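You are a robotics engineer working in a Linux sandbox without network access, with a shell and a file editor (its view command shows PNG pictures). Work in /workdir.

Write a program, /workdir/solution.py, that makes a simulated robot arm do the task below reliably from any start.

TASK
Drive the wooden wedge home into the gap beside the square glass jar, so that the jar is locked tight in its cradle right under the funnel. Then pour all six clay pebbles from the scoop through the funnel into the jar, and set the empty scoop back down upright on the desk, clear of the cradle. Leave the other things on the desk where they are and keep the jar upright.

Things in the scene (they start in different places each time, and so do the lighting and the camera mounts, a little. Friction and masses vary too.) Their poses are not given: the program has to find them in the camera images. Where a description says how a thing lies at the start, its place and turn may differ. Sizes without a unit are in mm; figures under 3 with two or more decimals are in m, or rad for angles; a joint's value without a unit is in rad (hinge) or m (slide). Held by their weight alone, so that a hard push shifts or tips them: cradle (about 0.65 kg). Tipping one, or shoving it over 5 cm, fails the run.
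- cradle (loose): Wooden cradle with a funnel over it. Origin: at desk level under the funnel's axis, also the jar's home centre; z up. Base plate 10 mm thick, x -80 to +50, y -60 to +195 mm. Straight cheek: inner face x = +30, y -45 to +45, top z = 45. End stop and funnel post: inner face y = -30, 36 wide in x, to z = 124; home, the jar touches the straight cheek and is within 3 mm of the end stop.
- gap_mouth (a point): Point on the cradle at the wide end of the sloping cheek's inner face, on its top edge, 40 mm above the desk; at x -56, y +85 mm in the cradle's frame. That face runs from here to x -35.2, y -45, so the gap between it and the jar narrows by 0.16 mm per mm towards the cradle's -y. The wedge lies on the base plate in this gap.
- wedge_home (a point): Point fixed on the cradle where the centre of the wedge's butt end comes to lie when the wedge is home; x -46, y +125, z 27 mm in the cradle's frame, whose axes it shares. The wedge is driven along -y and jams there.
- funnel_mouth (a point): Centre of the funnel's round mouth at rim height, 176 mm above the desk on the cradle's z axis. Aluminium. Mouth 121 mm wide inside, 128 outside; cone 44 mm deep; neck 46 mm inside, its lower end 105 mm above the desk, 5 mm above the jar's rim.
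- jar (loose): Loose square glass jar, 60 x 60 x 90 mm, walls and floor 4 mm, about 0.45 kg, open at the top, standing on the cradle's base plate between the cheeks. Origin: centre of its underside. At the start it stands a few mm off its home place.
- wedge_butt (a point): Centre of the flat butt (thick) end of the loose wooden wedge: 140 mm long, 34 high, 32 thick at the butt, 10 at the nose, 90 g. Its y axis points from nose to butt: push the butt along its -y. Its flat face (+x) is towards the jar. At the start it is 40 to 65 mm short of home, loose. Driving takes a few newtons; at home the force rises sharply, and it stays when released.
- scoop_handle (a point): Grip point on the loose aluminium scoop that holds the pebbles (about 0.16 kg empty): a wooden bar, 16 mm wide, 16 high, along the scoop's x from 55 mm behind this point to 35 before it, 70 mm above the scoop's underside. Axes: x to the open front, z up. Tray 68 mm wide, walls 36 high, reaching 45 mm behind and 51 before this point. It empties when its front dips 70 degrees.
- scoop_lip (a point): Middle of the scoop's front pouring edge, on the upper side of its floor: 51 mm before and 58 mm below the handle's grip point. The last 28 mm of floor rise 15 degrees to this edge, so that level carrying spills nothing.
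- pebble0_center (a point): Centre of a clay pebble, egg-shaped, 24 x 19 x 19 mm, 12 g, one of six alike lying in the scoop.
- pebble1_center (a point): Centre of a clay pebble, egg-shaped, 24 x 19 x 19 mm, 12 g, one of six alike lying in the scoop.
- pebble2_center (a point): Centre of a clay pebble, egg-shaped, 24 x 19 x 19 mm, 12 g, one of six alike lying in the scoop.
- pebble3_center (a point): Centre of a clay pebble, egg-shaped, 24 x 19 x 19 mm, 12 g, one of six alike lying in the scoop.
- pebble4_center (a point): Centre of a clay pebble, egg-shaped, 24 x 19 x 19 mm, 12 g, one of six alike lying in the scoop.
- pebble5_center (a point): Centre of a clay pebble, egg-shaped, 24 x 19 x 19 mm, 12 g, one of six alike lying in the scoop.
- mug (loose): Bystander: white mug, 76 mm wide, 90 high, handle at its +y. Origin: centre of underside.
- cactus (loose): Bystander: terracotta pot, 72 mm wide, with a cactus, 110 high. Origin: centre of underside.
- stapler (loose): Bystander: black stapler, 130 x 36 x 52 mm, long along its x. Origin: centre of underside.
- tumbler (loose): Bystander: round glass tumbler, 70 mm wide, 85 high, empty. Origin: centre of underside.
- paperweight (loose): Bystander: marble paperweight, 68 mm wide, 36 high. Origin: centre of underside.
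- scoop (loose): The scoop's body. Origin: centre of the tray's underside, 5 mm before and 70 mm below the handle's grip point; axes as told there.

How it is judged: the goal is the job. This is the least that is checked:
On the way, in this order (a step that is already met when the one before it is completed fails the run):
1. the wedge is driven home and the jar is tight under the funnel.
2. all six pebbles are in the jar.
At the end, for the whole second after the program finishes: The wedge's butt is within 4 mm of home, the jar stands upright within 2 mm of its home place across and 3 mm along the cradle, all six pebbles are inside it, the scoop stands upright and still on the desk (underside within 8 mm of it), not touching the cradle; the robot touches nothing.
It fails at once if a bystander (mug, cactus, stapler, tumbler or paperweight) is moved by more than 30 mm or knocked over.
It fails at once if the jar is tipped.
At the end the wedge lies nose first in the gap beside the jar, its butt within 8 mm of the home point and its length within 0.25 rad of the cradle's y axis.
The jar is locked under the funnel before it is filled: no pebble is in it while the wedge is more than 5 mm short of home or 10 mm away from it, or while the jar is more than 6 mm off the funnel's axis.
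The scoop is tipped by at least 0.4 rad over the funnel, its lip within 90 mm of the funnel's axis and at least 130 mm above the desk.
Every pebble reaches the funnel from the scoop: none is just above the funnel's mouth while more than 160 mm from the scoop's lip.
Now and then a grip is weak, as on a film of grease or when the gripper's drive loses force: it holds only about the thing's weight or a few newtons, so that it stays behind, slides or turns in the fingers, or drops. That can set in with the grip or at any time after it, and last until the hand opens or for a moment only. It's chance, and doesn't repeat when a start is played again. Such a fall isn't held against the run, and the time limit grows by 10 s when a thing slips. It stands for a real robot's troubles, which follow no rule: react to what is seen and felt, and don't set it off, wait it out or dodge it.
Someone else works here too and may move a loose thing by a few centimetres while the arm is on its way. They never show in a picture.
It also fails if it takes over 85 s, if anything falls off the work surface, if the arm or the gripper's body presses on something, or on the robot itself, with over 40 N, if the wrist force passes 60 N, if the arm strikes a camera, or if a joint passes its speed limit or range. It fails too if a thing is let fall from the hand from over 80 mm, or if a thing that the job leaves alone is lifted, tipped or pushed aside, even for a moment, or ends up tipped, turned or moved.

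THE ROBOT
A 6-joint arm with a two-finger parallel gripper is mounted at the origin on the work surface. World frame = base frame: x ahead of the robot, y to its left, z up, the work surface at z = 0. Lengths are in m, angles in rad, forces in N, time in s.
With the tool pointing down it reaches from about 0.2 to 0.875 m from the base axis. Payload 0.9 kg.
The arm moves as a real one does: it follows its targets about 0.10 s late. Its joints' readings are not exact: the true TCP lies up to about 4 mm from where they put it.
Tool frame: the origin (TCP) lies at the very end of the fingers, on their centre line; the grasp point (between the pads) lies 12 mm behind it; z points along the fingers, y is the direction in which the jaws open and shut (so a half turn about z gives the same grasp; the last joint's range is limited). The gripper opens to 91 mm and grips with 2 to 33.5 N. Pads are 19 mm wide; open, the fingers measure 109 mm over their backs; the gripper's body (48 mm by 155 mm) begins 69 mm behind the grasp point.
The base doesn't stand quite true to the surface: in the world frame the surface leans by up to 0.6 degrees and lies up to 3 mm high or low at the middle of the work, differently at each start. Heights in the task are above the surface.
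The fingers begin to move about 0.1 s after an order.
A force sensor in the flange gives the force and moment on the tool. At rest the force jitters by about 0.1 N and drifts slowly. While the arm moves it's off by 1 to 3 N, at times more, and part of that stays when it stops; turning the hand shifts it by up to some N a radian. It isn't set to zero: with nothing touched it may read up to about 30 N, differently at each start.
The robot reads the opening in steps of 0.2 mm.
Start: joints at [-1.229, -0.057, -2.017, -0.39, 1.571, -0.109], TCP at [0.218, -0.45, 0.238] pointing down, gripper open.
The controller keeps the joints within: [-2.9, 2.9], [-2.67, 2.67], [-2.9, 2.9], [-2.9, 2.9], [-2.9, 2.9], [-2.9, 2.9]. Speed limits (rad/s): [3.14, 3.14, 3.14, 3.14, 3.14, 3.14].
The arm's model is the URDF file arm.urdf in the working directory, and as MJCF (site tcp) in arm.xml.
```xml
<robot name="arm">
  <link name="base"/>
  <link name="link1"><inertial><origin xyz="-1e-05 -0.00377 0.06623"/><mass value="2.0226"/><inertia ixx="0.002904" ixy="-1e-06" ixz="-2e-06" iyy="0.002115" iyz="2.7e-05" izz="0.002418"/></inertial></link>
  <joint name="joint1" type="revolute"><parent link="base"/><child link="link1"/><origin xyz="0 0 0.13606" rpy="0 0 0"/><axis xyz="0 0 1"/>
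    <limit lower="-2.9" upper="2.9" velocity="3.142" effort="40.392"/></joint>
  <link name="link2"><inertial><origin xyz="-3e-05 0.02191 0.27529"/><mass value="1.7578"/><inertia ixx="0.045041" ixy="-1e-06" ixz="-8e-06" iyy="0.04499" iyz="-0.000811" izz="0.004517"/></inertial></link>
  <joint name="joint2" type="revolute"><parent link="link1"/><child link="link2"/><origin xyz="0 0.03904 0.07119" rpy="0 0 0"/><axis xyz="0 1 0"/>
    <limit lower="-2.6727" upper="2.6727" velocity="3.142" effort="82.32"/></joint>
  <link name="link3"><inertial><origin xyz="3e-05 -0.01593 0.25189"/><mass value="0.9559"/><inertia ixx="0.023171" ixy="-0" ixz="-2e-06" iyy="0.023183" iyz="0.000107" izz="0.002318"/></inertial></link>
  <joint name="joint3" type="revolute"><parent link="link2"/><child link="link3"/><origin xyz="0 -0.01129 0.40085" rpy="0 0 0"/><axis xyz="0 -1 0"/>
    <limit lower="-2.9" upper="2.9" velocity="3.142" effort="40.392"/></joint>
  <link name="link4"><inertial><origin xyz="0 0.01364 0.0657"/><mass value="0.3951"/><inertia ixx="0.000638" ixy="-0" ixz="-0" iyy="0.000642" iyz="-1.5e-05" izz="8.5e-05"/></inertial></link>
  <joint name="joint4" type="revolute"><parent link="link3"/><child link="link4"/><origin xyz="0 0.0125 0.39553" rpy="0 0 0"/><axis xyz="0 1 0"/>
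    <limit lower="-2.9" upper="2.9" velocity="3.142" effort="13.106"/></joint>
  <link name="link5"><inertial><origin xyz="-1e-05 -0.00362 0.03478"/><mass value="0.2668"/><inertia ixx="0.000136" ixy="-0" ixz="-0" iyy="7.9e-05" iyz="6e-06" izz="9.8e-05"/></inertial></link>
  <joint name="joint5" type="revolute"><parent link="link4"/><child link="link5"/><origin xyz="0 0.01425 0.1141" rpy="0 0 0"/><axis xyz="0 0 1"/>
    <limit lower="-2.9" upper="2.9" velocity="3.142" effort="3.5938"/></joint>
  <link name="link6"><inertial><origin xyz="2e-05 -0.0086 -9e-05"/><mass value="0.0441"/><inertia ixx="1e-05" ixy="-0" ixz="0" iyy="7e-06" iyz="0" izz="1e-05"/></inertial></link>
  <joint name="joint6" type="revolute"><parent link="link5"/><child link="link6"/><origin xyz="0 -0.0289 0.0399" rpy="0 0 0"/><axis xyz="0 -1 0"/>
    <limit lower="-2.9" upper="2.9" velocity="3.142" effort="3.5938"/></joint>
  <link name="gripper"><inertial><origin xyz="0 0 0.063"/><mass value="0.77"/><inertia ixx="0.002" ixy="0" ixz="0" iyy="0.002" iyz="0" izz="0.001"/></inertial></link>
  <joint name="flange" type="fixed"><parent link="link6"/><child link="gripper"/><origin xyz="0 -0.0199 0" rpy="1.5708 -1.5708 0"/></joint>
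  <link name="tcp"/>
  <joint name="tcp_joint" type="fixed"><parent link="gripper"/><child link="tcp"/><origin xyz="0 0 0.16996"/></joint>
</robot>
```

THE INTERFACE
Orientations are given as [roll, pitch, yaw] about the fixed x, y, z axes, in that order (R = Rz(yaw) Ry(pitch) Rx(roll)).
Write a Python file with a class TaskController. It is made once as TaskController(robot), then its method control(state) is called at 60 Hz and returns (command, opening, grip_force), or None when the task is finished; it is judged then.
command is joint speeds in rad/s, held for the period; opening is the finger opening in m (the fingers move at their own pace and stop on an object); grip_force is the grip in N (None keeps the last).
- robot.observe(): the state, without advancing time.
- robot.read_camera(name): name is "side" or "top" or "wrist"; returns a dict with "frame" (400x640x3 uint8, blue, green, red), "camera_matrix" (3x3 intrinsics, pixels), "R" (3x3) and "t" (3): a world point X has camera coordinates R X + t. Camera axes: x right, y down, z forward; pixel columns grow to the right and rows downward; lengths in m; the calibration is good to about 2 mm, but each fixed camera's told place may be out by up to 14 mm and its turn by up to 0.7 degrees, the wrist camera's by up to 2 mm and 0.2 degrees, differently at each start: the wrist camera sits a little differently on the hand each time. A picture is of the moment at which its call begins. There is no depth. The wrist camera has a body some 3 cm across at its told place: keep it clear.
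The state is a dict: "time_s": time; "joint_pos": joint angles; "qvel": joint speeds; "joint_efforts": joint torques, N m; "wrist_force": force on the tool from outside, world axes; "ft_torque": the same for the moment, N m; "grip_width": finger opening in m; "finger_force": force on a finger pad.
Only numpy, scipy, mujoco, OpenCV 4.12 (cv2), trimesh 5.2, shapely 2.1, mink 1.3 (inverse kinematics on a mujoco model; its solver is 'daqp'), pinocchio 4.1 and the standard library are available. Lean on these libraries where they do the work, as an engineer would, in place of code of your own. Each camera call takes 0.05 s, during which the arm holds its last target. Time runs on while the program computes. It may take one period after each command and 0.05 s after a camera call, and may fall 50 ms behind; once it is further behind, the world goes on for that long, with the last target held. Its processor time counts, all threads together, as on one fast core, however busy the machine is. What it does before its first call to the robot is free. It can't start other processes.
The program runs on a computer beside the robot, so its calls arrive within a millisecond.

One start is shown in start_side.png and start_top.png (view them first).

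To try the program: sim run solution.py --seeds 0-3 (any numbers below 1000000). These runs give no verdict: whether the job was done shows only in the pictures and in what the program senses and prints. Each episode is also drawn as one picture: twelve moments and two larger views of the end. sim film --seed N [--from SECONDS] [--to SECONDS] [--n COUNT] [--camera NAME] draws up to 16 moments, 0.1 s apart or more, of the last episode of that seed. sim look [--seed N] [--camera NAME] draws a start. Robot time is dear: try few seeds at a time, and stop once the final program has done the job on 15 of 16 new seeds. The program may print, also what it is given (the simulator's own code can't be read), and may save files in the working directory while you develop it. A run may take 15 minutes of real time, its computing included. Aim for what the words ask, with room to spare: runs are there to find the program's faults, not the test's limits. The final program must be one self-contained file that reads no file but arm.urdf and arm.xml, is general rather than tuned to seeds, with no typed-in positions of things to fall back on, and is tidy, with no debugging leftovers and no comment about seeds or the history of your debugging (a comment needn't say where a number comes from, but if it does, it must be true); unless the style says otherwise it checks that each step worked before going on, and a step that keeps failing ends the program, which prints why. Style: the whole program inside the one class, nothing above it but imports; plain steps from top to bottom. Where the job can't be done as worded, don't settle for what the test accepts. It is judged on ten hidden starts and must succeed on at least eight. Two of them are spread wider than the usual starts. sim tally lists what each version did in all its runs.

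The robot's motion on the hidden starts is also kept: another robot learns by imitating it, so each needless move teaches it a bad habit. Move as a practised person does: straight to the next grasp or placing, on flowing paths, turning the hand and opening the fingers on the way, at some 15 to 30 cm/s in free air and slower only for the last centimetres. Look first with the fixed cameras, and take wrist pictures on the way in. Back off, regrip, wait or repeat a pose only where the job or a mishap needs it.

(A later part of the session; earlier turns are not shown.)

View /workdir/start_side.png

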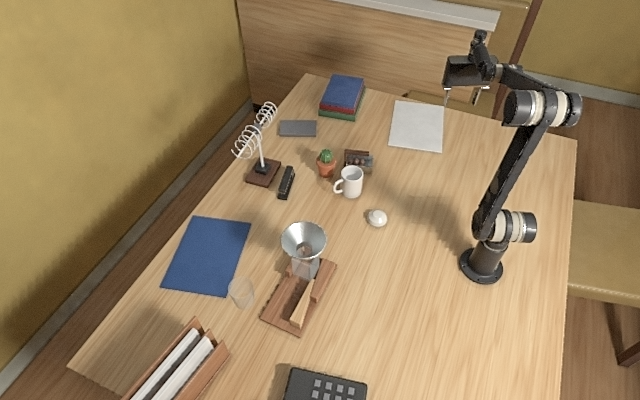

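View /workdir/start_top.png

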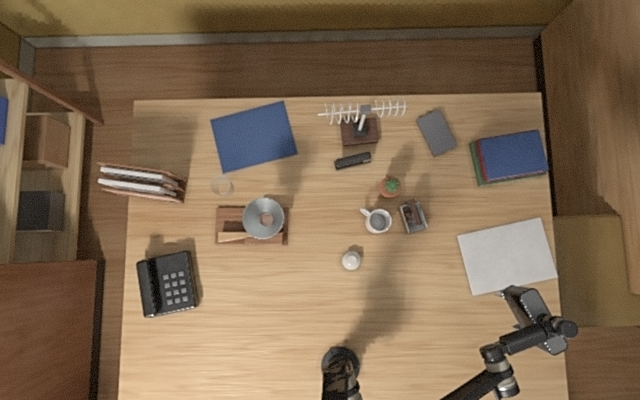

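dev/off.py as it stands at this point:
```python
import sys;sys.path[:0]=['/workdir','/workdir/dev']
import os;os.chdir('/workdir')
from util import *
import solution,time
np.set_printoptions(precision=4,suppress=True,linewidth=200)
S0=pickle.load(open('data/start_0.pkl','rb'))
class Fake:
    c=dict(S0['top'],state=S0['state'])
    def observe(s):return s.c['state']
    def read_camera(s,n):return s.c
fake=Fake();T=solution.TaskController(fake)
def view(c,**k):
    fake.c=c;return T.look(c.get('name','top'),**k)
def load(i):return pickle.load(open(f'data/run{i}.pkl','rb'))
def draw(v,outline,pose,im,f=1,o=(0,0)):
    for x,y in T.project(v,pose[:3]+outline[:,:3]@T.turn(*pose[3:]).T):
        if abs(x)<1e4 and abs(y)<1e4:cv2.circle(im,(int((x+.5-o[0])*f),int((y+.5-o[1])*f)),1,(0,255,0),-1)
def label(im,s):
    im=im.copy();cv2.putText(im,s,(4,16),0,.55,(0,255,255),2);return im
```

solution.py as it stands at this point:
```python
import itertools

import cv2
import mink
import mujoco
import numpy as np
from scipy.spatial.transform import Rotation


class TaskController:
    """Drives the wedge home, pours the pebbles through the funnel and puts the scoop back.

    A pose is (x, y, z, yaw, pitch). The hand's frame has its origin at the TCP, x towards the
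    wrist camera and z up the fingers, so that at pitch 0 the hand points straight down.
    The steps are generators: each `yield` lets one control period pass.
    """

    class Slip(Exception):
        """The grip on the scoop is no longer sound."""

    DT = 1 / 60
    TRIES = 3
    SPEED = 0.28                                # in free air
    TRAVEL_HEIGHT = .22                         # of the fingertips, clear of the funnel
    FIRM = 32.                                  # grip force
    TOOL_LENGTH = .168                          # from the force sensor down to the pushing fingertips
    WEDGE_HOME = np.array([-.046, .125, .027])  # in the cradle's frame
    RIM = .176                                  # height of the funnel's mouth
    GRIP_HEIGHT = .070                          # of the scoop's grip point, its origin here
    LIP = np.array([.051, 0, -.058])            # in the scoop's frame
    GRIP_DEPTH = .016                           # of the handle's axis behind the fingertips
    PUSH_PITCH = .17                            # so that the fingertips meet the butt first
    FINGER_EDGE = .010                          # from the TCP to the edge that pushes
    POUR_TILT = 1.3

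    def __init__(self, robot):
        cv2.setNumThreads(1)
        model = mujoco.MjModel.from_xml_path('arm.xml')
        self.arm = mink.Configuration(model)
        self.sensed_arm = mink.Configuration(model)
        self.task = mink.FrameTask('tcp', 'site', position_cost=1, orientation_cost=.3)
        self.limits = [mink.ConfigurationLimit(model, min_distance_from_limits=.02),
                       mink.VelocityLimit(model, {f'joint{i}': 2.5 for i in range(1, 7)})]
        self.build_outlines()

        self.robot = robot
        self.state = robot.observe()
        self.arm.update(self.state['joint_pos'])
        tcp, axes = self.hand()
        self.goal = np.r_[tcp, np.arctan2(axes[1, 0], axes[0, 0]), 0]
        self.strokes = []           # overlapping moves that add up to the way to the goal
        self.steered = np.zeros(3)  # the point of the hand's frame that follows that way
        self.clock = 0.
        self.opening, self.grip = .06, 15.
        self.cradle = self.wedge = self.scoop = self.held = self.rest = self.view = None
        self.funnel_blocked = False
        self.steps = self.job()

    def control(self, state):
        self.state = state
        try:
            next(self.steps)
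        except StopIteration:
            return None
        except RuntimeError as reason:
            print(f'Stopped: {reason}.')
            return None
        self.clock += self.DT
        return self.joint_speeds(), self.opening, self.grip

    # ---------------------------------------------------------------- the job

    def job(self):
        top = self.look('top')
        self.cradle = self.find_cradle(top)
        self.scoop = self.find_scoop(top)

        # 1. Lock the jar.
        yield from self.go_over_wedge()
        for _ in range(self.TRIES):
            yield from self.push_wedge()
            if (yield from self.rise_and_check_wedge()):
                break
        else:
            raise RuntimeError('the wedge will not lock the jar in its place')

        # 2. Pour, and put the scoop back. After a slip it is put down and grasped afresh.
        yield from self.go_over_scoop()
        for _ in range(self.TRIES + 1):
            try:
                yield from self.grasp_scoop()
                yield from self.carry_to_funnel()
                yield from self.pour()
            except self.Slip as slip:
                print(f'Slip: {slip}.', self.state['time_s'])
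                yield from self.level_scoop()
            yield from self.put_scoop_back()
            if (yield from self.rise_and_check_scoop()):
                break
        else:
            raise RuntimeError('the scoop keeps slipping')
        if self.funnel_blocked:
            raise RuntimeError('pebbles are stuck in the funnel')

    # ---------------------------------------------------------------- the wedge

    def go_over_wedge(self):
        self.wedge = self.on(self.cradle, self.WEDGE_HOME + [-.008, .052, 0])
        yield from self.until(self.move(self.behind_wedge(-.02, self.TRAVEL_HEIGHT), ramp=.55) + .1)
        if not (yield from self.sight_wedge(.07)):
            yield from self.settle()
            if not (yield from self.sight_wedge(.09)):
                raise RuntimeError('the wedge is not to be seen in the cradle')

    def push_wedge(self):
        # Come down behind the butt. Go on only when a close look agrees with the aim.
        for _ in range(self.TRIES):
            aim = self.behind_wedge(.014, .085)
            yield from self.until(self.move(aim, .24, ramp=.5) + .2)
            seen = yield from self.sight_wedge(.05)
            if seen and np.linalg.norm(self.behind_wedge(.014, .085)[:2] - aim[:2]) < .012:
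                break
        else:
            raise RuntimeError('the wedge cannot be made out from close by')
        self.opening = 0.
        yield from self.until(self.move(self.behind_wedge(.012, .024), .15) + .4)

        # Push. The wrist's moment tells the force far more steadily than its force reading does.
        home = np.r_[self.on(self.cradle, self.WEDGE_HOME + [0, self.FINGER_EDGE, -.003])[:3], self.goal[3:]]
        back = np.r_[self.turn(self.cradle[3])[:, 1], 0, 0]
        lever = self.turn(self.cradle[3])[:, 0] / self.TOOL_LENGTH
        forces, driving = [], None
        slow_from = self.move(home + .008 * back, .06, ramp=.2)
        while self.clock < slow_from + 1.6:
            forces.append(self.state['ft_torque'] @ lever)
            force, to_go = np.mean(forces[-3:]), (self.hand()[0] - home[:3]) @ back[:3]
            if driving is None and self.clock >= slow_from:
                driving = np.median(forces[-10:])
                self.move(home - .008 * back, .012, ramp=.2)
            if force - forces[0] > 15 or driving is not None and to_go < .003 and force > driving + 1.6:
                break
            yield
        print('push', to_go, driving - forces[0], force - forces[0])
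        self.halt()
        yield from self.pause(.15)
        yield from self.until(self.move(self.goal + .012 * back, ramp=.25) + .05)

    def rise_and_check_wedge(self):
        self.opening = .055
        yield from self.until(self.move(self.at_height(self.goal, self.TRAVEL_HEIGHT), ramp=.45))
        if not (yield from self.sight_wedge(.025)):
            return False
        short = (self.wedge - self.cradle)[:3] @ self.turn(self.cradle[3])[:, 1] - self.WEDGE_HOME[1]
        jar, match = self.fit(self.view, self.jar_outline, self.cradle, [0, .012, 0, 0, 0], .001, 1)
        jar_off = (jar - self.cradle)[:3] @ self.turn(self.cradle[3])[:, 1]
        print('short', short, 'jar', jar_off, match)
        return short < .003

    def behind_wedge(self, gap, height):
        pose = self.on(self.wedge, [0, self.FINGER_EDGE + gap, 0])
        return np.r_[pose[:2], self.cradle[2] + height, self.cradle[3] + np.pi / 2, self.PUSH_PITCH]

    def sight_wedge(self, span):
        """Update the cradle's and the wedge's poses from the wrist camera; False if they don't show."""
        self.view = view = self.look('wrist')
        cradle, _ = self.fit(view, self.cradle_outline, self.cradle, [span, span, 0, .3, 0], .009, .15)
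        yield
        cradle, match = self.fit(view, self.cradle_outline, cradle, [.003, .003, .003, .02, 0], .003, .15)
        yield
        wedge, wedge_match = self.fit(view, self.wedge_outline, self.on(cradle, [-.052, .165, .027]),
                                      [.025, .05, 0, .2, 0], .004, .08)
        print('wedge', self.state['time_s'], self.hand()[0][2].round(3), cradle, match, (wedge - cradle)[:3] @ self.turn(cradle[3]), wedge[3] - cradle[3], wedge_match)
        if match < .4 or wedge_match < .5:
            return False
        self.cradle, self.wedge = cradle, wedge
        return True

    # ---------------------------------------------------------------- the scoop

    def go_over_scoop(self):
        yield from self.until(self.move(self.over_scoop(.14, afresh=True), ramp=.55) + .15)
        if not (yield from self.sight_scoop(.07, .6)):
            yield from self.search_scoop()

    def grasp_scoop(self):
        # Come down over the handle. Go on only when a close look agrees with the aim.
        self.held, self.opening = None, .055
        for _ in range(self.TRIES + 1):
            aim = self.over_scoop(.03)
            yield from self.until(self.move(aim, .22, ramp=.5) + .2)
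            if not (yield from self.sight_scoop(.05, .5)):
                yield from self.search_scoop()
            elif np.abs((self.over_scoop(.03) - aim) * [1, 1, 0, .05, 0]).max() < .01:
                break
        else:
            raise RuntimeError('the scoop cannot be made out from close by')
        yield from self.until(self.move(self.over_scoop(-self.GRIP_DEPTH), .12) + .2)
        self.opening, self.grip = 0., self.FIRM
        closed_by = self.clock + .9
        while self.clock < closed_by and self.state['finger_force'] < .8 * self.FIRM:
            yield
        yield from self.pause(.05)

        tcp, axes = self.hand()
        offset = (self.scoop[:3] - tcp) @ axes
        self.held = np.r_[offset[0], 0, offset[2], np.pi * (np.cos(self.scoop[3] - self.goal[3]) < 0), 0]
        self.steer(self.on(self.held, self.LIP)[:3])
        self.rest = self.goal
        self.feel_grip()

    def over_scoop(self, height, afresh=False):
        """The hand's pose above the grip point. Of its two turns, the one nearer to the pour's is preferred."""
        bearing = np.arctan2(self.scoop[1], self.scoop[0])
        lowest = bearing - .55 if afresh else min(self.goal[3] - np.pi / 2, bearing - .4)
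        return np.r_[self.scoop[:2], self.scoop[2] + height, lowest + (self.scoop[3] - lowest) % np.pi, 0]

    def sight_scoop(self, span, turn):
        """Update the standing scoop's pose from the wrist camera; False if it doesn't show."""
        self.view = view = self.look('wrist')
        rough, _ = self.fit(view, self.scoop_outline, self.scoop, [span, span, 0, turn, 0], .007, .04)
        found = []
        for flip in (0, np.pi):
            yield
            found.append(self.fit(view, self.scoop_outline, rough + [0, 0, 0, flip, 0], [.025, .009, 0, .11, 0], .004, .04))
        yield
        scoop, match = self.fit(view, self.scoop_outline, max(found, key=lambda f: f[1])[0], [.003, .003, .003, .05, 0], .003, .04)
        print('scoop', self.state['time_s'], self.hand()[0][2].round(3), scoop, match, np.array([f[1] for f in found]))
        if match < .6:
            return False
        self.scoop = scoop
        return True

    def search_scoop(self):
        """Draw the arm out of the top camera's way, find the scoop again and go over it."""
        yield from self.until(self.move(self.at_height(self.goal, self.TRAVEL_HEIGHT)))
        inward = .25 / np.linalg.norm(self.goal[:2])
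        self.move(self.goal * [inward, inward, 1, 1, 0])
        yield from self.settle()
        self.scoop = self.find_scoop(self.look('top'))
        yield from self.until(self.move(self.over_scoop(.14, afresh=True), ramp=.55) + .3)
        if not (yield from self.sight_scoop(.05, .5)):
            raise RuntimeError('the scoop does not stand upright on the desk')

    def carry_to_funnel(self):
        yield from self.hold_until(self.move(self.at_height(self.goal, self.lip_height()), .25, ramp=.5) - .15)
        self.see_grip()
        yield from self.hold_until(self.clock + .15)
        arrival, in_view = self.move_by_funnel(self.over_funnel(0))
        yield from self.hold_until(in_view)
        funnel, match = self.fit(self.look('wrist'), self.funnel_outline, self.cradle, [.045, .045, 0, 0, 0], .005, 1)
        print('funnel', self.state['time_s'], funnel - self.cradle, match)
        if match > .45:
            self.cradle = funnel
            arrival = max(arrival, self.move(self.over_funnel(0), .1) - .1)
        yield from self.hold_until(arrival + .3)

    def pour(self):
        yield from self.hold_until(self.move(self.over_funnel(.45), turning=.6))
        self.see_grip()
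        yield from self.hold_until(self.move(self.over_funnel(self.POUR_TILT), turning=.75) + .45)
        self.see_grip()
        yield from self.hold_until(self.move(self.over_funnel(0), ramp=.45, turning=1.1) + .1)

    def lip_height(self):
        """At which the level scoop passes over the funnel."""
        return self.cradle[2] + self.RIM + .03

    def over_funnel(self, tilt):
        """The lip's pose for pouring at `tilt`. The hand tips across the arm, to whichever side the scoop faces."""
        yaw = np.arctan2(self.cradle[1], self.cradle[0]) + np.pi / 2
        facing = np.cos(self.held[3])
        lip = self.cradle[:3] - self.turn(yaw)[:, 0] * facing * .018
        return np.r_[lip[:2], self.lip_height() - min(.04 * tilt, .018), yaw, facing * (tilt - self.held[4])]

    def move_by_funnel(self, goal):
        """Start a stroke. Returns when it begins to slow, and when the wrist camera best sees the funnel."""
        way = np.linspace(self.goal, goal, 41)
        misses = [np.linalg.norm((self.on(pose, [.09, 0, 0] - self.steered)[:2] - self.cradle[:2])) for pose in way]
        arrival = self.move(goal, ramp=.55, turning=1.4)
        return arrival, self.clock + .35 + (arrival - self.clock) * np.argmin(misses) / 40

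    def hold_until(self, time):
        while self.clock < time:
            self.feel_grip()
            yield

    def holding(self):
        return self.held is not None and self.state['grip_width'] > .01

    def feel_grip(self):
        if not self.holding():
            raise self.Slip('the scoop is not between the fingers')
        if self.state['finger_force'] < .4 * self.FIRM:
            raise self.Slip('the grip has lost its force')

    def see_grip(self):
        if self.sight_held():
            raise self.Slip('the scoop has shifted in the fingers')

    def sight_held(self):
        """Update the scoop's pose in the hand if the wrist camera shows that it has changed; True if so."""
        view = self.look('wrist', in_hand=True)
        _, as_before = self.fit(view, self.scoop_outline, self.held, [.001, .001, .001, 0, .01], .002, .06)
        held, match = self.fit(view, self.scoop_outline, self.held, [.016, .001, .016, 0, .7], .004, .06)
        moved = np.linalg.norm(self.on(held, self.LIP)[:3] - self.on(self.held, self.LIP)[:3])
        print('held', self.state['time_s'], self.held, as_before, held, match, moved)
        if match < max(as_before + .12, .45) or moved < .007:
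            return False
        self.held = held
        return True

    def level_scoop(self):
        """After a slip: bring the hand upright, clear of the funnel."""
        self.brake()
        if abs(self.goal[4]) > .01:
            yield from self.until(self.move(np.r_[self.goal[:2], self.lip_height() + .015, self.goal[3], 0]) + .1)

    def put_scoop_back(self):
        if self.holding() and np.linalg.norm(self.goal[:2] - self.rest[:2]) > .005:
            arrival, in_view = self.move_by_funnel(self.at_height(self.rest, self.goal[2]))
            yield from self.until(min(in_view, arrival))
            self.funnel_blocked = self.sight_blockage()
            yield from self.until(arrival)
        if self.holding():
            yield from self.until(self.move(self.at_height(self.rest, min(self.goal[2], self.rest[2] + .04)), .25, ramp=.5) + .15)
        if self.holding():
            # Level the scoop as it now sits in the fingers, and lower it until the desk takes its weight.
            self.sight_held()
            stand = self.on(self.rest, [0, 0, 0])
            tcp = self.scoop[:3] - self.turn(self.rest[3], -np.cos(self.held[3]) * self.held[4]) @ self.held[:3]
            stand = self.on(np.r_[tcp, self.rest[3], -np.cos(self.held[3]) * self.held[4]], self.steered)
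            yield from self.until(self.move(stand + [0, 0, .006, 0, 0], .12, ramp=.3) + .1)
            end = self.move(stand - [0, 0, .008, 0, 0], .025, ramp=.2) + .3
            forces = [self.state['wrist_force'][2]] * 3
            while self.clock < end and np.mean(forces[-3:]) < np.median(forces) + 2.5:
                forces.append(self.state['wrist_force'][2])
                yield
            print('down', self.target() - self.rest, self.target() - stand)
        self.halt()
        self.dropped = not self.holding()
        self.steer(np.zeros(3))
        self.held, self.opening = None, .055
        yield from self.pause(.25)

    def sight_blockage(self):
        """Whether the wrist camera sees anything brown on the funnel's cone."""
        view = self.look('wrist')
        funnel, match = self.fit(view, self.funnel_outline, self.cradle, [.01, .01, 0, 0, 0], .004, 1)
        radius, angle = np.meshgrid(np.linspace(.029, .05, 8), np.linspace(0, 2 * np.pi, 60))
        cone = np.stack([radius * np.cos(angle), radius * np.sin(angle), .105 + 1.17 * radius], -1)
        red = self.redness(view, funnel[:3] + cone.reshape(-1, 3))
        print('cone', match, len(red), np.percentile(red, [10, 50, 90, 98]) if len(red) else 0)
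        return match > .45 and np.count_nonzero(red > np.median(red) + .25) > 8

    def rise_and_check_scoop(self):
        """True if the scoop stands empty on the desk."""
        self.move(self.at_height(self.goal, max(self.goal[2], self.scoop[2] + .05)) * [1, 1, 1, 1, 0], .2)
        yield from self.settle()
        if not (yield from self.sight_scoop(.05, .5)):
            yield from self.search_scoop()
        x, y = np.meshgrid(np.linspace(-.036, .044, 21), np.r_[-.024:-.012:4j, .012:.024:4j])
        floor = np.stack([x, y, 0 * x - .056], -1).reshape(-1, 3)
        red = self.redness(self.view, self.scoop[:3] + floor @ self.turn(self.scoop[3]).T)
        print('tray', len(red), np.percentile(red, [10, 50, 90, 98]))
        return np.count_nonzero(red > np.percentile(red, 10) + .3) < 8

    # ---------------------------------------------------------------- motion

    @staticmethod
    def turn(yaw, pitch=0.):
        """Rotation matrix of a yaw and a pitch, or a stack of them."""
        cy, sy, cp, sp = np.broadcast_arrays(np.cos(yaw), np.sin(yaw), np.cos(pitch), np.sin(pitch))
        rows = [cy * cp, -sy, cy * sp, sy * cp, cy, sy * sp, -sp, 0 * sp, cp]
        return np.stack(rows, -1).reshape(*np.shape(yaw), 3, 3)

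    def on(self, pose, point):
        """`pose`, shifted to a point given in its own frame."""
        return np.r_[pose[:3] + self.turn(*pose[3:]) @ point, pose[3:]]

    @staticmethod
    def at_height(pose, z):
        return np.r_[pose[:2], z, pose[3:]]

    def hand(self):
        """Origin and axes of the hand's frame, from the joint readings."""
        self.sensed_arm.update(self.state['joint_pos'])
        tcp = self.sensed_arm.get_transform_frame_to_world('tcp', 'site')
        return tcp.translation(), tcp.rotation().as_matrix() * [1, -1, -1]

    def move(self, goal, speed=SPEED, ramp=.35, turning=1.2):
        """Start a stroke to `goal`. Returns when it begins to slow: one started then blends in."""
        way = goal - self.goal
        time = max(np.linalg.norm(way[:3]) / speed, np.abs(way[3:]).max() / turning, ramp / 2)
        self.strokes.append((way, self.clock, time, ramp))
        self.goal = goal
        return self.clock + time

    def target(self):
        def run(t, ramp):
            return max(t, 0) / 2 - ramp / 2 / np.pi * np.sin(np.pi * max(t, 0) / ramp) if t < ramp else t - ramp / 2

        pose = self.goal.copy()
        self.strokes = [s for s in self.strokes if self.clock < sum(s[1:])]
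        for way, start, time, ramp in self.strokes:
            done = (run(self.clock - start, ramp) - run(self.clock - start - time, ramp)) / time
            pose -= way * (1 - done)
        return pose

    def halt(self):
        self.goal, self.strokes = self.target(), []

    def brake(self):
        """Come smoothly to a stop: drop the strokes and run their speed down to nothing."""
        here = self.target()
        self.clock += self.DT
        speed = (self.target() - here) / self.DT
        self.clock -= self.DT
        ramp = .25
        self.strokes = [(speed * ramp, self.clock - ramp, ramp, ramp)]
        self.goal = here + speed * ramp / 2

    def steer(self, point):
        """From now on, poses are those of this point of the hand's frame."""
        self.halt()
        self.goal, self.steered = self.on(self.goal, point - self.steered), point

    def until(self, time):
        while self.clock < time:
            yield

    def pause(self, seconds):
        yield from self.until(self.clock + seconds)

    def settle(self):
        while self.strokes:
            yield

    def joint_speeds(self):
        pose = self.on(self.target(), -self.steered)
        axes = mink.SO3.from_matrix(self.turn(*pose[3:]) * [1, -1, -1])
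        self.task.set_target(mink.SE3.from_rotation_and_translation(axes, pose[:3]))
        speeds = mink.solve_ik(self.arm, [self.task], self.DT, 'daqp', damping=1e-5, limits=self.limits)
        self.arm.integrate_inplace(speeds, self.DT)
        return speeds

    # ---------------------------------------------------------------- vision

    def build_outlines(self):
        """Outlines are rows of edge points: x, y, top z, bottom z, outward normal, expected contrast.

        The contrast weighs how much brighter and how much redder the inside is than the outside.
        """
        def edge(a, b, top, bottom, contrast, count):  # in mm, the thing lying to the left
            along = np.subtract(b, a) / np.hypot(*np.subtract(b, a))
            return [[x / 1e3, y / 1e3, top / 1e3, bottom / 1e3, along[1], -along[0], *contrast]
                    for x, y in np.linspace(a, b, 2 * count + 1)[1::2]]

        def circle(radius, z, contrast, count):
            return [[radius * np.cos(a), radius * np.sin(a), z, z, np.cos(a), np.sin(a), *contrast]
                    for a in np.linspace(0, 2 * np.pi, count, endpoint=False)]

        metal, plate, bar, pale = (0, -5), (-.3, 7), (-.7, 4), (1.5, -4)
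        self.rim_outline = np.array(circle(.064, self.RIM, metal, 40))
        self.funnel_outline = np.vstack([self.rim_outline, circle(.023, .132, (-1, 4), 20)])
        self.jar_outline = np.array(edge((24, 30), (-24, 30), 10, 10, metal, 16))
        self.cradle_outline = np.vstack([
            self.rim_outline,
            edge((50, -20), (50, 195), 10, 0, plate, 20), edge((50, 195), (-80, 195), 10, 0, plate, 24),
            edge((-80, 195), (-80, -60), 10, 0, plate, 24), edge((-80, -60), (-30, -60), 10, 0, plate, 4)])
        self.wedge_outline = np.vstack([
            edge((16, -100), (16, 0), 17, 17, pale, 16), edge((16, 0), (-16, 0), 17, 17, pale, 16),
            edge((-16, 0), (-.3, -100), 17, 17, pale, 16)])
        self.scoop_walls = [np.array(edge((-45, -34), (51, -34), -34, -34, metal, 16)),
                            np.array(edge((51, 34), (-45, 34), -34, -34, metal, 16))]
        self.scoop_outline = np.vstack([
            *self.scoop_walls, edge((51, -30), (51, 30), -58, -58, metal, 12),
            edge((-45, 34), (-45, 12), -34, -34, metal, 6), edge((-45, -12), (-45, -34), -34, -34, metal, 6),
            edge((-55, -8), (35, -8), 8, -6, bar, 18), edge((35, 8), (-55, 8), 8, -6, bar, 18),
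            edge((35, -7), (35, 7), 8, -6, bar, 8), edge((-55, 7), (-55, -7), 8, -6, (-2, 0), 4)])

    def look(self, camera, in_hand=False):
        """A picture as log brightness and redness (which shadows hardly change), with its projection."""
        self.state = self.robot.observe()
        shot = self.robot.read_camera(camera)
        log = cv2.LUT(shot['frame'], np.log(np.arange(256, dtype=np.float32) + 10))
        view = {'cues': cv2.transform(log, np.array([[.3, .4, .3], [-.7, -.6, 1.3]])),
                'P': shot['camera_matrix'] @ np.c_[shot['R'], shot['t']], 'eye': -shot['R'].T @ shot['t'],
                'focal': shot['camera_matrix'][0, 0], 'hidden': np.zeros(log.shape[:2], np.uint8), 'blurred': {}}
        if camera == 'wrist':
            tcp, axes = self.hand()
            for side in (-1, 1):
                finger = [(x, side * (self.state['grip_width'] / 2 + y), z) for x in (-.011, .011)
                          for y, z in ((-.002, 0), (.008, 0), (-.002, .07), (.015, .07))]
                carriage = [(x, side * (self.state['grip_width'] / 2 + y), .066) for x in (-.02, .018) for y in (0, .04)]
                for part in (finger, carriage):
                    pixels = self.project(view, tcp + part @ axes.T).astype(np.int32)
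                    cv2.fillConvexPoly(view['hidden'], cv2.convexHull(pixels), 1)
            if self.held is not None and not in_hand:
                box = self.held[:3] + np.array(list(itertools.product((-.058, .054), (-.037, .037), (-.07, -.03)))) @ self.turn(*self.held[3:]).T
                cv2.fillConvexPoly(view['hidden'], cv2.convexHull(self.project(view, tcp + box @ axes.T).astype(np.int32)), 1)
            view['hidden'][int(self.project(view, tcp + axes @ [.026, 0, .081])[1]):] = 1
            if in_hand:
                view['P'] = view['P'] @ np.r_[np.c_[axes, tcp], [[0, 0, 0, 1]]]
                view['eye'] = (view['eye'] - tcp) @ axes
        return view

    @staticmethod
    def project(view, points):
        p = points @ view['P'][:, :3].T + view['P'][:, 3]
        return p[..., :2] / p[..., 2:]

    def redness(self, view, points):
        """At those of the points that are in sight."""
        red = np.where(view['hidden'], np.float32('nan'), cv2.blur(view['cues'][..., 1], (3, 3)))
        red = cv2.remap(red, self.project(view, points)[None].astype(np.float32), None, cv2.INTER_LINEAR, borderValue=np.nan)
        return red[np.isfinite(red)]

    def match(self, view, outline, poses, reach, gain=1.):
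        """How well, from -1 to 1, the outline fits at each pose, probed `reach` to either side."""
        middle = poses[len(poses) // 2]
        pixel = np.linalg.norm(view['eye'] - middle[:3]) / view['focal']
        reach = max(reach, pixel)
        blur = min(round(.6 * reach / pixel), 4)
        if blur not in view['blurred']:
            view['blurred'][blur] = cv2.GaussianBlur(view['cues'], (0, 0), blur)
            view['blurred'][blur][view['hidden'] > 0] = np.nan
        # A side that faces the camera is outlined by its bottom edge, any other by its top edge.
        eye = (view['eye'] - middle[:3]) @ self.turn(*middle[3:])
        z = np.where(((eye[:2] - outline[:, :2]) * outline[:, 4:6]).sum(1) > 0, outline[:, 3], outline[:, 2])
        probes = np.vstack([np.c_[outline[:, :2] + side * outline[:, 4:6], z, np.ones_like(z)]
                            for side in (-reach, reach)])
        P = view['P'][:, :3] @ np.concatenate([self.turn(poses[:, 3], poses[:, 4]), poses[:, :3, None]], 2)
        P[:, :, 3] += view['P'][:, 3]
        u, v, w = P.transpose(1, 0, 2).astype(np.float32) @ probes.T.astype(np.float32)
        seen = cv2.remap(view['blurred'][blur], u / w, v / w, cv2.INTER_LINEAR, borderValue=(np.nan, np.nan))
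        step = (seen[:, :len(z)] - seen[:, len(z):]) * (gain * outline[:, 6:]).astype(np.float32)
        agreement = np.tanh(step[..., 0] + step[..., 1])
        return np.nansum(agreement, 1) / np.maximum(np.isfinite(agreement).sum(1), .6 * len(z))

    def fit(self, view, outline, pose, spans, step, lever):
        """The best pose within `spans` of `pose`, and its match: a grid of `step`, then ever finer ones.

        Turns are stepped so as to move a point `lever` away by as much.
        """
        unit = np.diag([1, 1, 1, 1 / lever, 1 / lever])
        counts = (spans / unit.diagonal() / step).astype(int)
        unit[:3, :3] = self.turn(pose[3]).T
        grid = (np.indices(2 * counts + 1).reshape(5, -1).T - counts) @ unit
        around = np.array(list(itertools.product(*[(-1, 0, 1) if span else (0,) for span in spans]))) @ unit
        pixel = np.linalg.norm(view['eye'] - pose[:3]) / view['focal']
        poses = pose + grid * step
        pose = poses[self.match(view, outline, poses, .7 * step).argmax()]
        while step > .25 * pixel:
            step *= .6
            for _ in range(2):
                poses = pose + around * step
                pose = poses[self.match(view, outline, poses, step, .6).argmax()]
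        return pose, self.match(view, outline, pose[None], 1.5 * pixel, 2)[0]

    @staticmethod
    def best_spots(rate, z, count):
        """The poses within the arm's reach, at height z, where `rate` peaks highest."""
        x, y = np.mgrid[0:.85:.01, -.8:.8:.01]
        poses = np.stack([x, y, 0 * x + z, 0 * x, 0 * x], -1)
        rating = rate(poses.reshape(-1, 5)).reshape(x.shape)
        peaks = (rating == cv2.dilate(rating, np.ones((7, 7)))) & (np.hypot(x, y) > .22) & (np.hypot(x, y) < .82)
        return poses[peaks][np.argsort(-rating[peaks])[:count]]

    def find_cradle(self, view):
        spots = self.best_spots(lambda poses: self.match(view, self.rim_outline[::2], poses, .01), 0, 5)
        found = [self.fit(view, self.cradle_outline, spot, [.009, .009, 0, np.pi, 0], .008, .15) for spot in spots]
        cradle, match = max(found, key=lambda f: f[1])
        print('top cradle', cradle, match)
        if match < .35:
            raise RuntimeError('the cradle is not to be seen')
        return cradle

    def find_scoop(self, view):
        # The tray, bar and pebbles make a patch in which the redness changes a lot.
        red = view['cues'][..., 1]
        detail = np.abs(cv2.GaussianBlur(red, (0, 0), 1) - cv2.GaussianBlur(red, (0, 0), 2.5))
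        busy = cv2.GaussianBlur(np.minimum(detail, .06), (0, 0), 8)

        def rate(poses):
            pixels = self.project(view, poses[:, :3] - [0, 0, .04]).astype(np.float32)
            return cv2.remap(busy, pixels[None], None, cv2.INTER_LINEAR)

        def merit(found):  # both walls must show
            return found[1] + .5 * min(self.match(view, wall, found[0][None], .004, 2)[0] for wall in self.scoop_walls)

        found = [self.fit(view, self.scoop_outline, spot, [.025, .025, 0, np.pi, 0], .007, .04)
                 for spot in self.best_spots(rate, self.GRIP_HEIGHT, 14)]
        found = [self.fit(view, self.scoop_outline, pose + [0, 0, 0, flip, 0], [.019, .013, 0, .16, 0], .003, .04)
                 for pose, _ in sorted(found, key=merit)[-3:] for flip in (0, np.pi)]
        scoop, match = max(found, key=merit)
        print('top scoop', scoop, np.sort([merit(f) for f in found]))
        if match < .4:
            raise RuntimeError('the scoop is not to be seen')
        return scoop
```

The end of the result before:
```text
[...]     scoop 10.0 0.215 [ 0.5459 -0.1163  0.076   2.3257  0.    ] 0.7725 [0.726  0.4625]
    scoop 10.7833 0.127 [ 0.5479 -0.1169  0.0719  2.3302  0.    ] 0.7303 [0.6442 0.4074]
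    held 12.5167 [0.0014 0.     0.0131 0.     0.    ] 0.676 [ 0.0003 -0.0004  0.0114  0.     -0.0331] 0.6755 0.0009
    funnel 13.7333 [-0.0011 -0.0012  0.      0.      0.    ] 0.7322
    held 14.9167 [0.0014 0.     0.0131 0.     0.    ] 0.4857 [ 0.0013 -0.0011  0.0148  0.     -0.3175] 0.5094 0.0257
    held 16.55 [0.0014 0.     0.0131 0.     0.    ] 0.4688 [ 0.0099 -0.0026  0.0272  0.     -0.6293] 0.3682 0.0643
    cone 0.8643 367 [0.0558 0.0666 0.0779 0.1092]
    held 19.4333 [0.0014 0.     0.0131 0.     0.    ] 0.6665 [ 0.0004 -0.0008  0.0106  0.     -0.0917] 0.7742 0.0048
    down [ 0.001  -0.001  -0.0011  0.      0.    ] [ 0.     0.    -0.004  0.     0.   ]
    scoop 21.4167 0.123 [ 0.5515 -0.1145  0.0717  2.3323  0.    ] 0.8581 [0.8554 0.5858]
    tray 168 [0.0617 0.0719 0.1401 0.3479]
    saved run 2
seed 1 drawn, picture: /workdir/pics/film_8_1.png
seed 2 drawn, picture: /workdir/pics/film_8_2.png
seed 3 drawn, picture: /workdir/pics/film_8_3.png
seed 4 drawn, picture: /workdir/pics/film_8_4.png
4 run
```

```bash
cd /workdir/dev; python -c "
from off import *
def P(r,t):
    log,pics=load(r);return min(pics,key=lambda p:abs(p['state']['time_s']-t))
ims=[]
for r,t in ((1,2.8),(1,7.35),(1,8.75),(2,3.27),(2,8.3),(4,7.6),(4,26.1),(4,19.1),(4,20.75),(2,14.9),(2,16.5),(4,16.5)):
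    ims.append(label(up(P(r,t)['frame'][:,130:530],1.15),f'{r} {t}'))
cv2.imwrite('m2.png',grid(ims,4))
S=[]
for r in (4,3,2):
    log,_=load(r);L=[l for l in log if 10.3<l['time_s']<14]
    S.append((f'{r} ff, w mm',[l['time_s'] for l in L],[[l['finger_force'],min(l['grip_width']*1e3,40),l['wrist_force'][2]-L[0]['wrist_force'][2]] for l in L]))
plot(S,'m.png',W=1300,H=200)
"
```

View /workdir/m2.png

View /workdir/m.png

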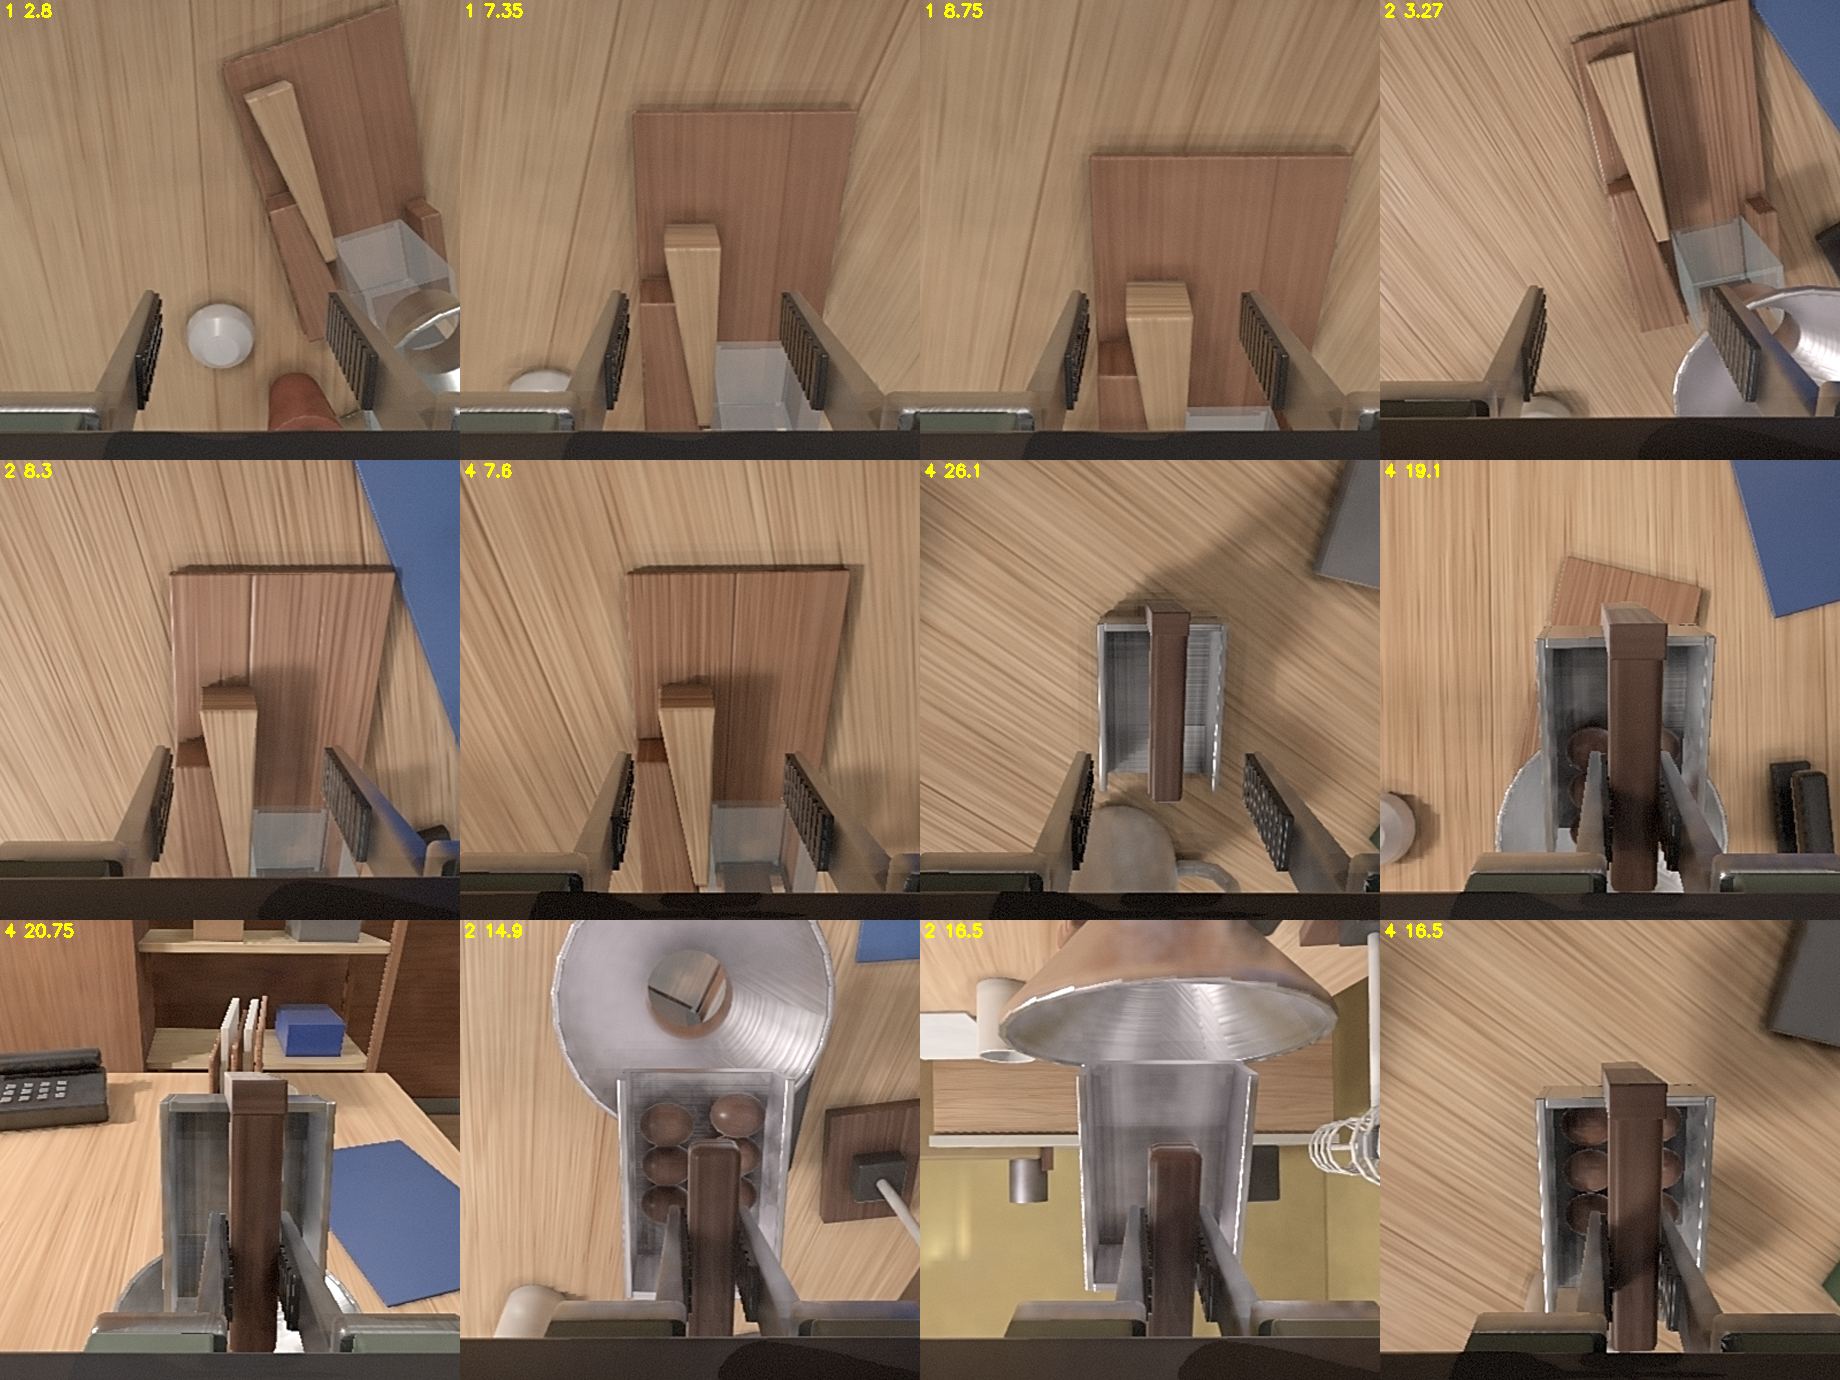

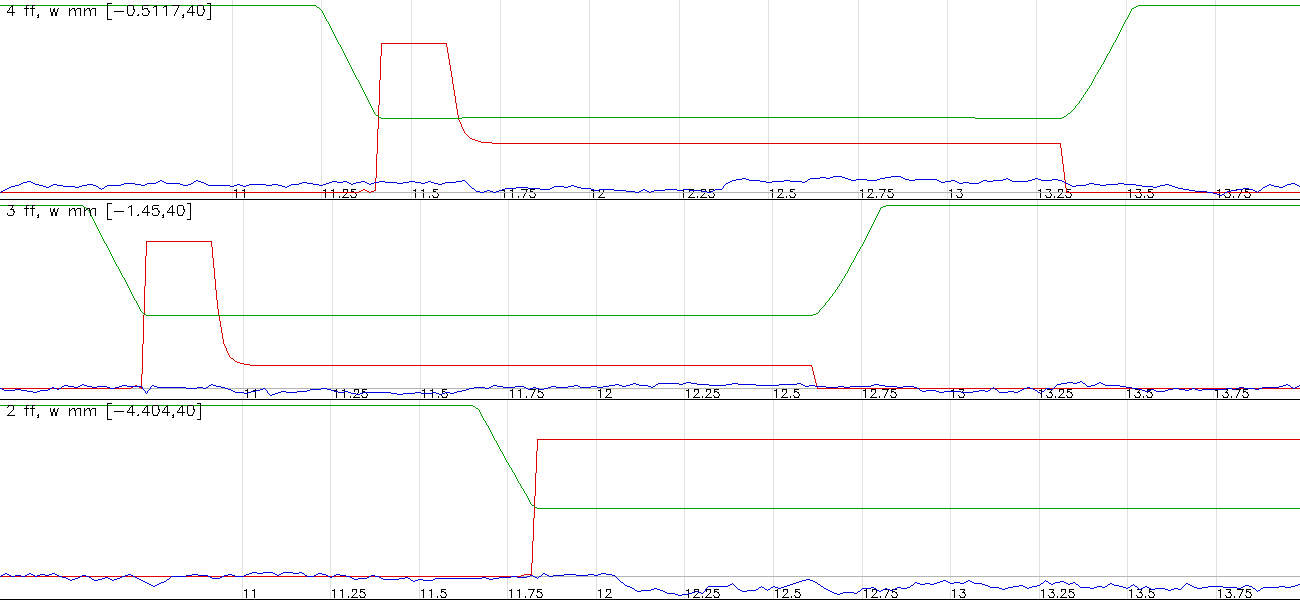

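```bash
cd /workdir; python - <<'E'
s=open('solution.py').read()
a=s.index("        poses = pose + grid * step\n");b=s.index("    @staticmethod\n    def best_spots")
s=s[:a]+'''        poses = pose + grid * step
        matches = self.match(view, outline, poses, .7 * step)
        rivals = []
        while len(rivals) < 3 and matches.max() > -1:
            rivals.append(poses[matches.argmax()])
            matches[np.abs((poses - rivals[-1]) / np.abs(unit).max(1)).max(1) < 1.6 * step] = -1
        rivals = np.array(rivals)
        while step > .25 * pixel:
            step *= .6
            for _ in range(2):
                poses = rivals[:, None] + around * step
                matches = self.match(view, outline, poses.reshape(-1, 5), step, .6).reshape(len(rivals), -1)
                rivals = poses[np.arange(len(rivals)), matches.argmax(1)]
        matches = self.match(view, outline, rivals, 1.5 * pixel, 2)
        return rivals[matches.argmax()], matches.max()

'''+s[b:]
open('solution.py','w').write(s)
E
cd dev; cat > ov.py <<'E'
from off import *
def P(r,t):
    log,pics=load(r);return min(pics,key=lambda p:abs(p['state']['time_s']-t))
ims=[]
for r,t,c in ((1,7.35,[0.5024,0.0634,0,0.2723,0]),(2,8.3,[0.5979,0.1177,0,-0.2537,0]),(4,7.6,[0.5695,-0.0097,0,-0.2525,0])):
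    p=P(r,t);v=view(p);c,m=T.fit(v,T.cradle_outline,np.array(c),[.003,.003,.003,.02,0],.003,.15)
    im=up(p['frame'][80:340,260:500],2.6);o=T.cradle_outline.copy();o[60:84,2]=0
    draw(v,o,c,im,2.6,(260,80));draw(v,T.cradle_outline[60:84],c,im,2.6,(260,80))
    pts=np.array([[x,.085,.04] for x in np.linspace(-.08,-.056,6)]+[[x,.03,.01] for x in np.linspace(-.03,.03,10)]+[[x,.125,z] for x in np.linspace(-.062,-.03,6) for z in (.01,.044)]+[[x,.045,.045] for x in np.linspace(.03,.045,4)])
    draw(v,pts,c,im,2.6,(260,80));ims.append(im);print(c,m)
for r,t,h in ((4,16.5,[0.0007,0,.0129,np.pi,0]),(4,20.75,[ 0.0014,-0.0022,-0.0031,3.1416,0.3098]),(2,14.9,[0.0014,0,.0131,0,0])):
    p=P(r,t);v=view(p,in_hand=True);im=up(p['frame'][110:370,220:460],2.6);draw(v,T.scoop_outline,np.array(h),im,2.6,(220,110))
    im[cv2.Canny(up(v['hidden'][110:370,220:460]*255,2.6),100,200)>0]=(0,255,255);ims.append(im)
cv2.imwrite('m.png',grid(ims,3))
E
python ov.py
```

View /workdir/m.png

```text
[ 0.5025  0.0636 -0.0002  0.272   0.    ] 0.5811414264497302
[ 0.5976  0.1178  0.0004 -0.2555  0.    ] 0.6445909681774321
[ 0.5698 -0.0095 -0.     -0.2511  0.    ] 0.6716535204932803
```

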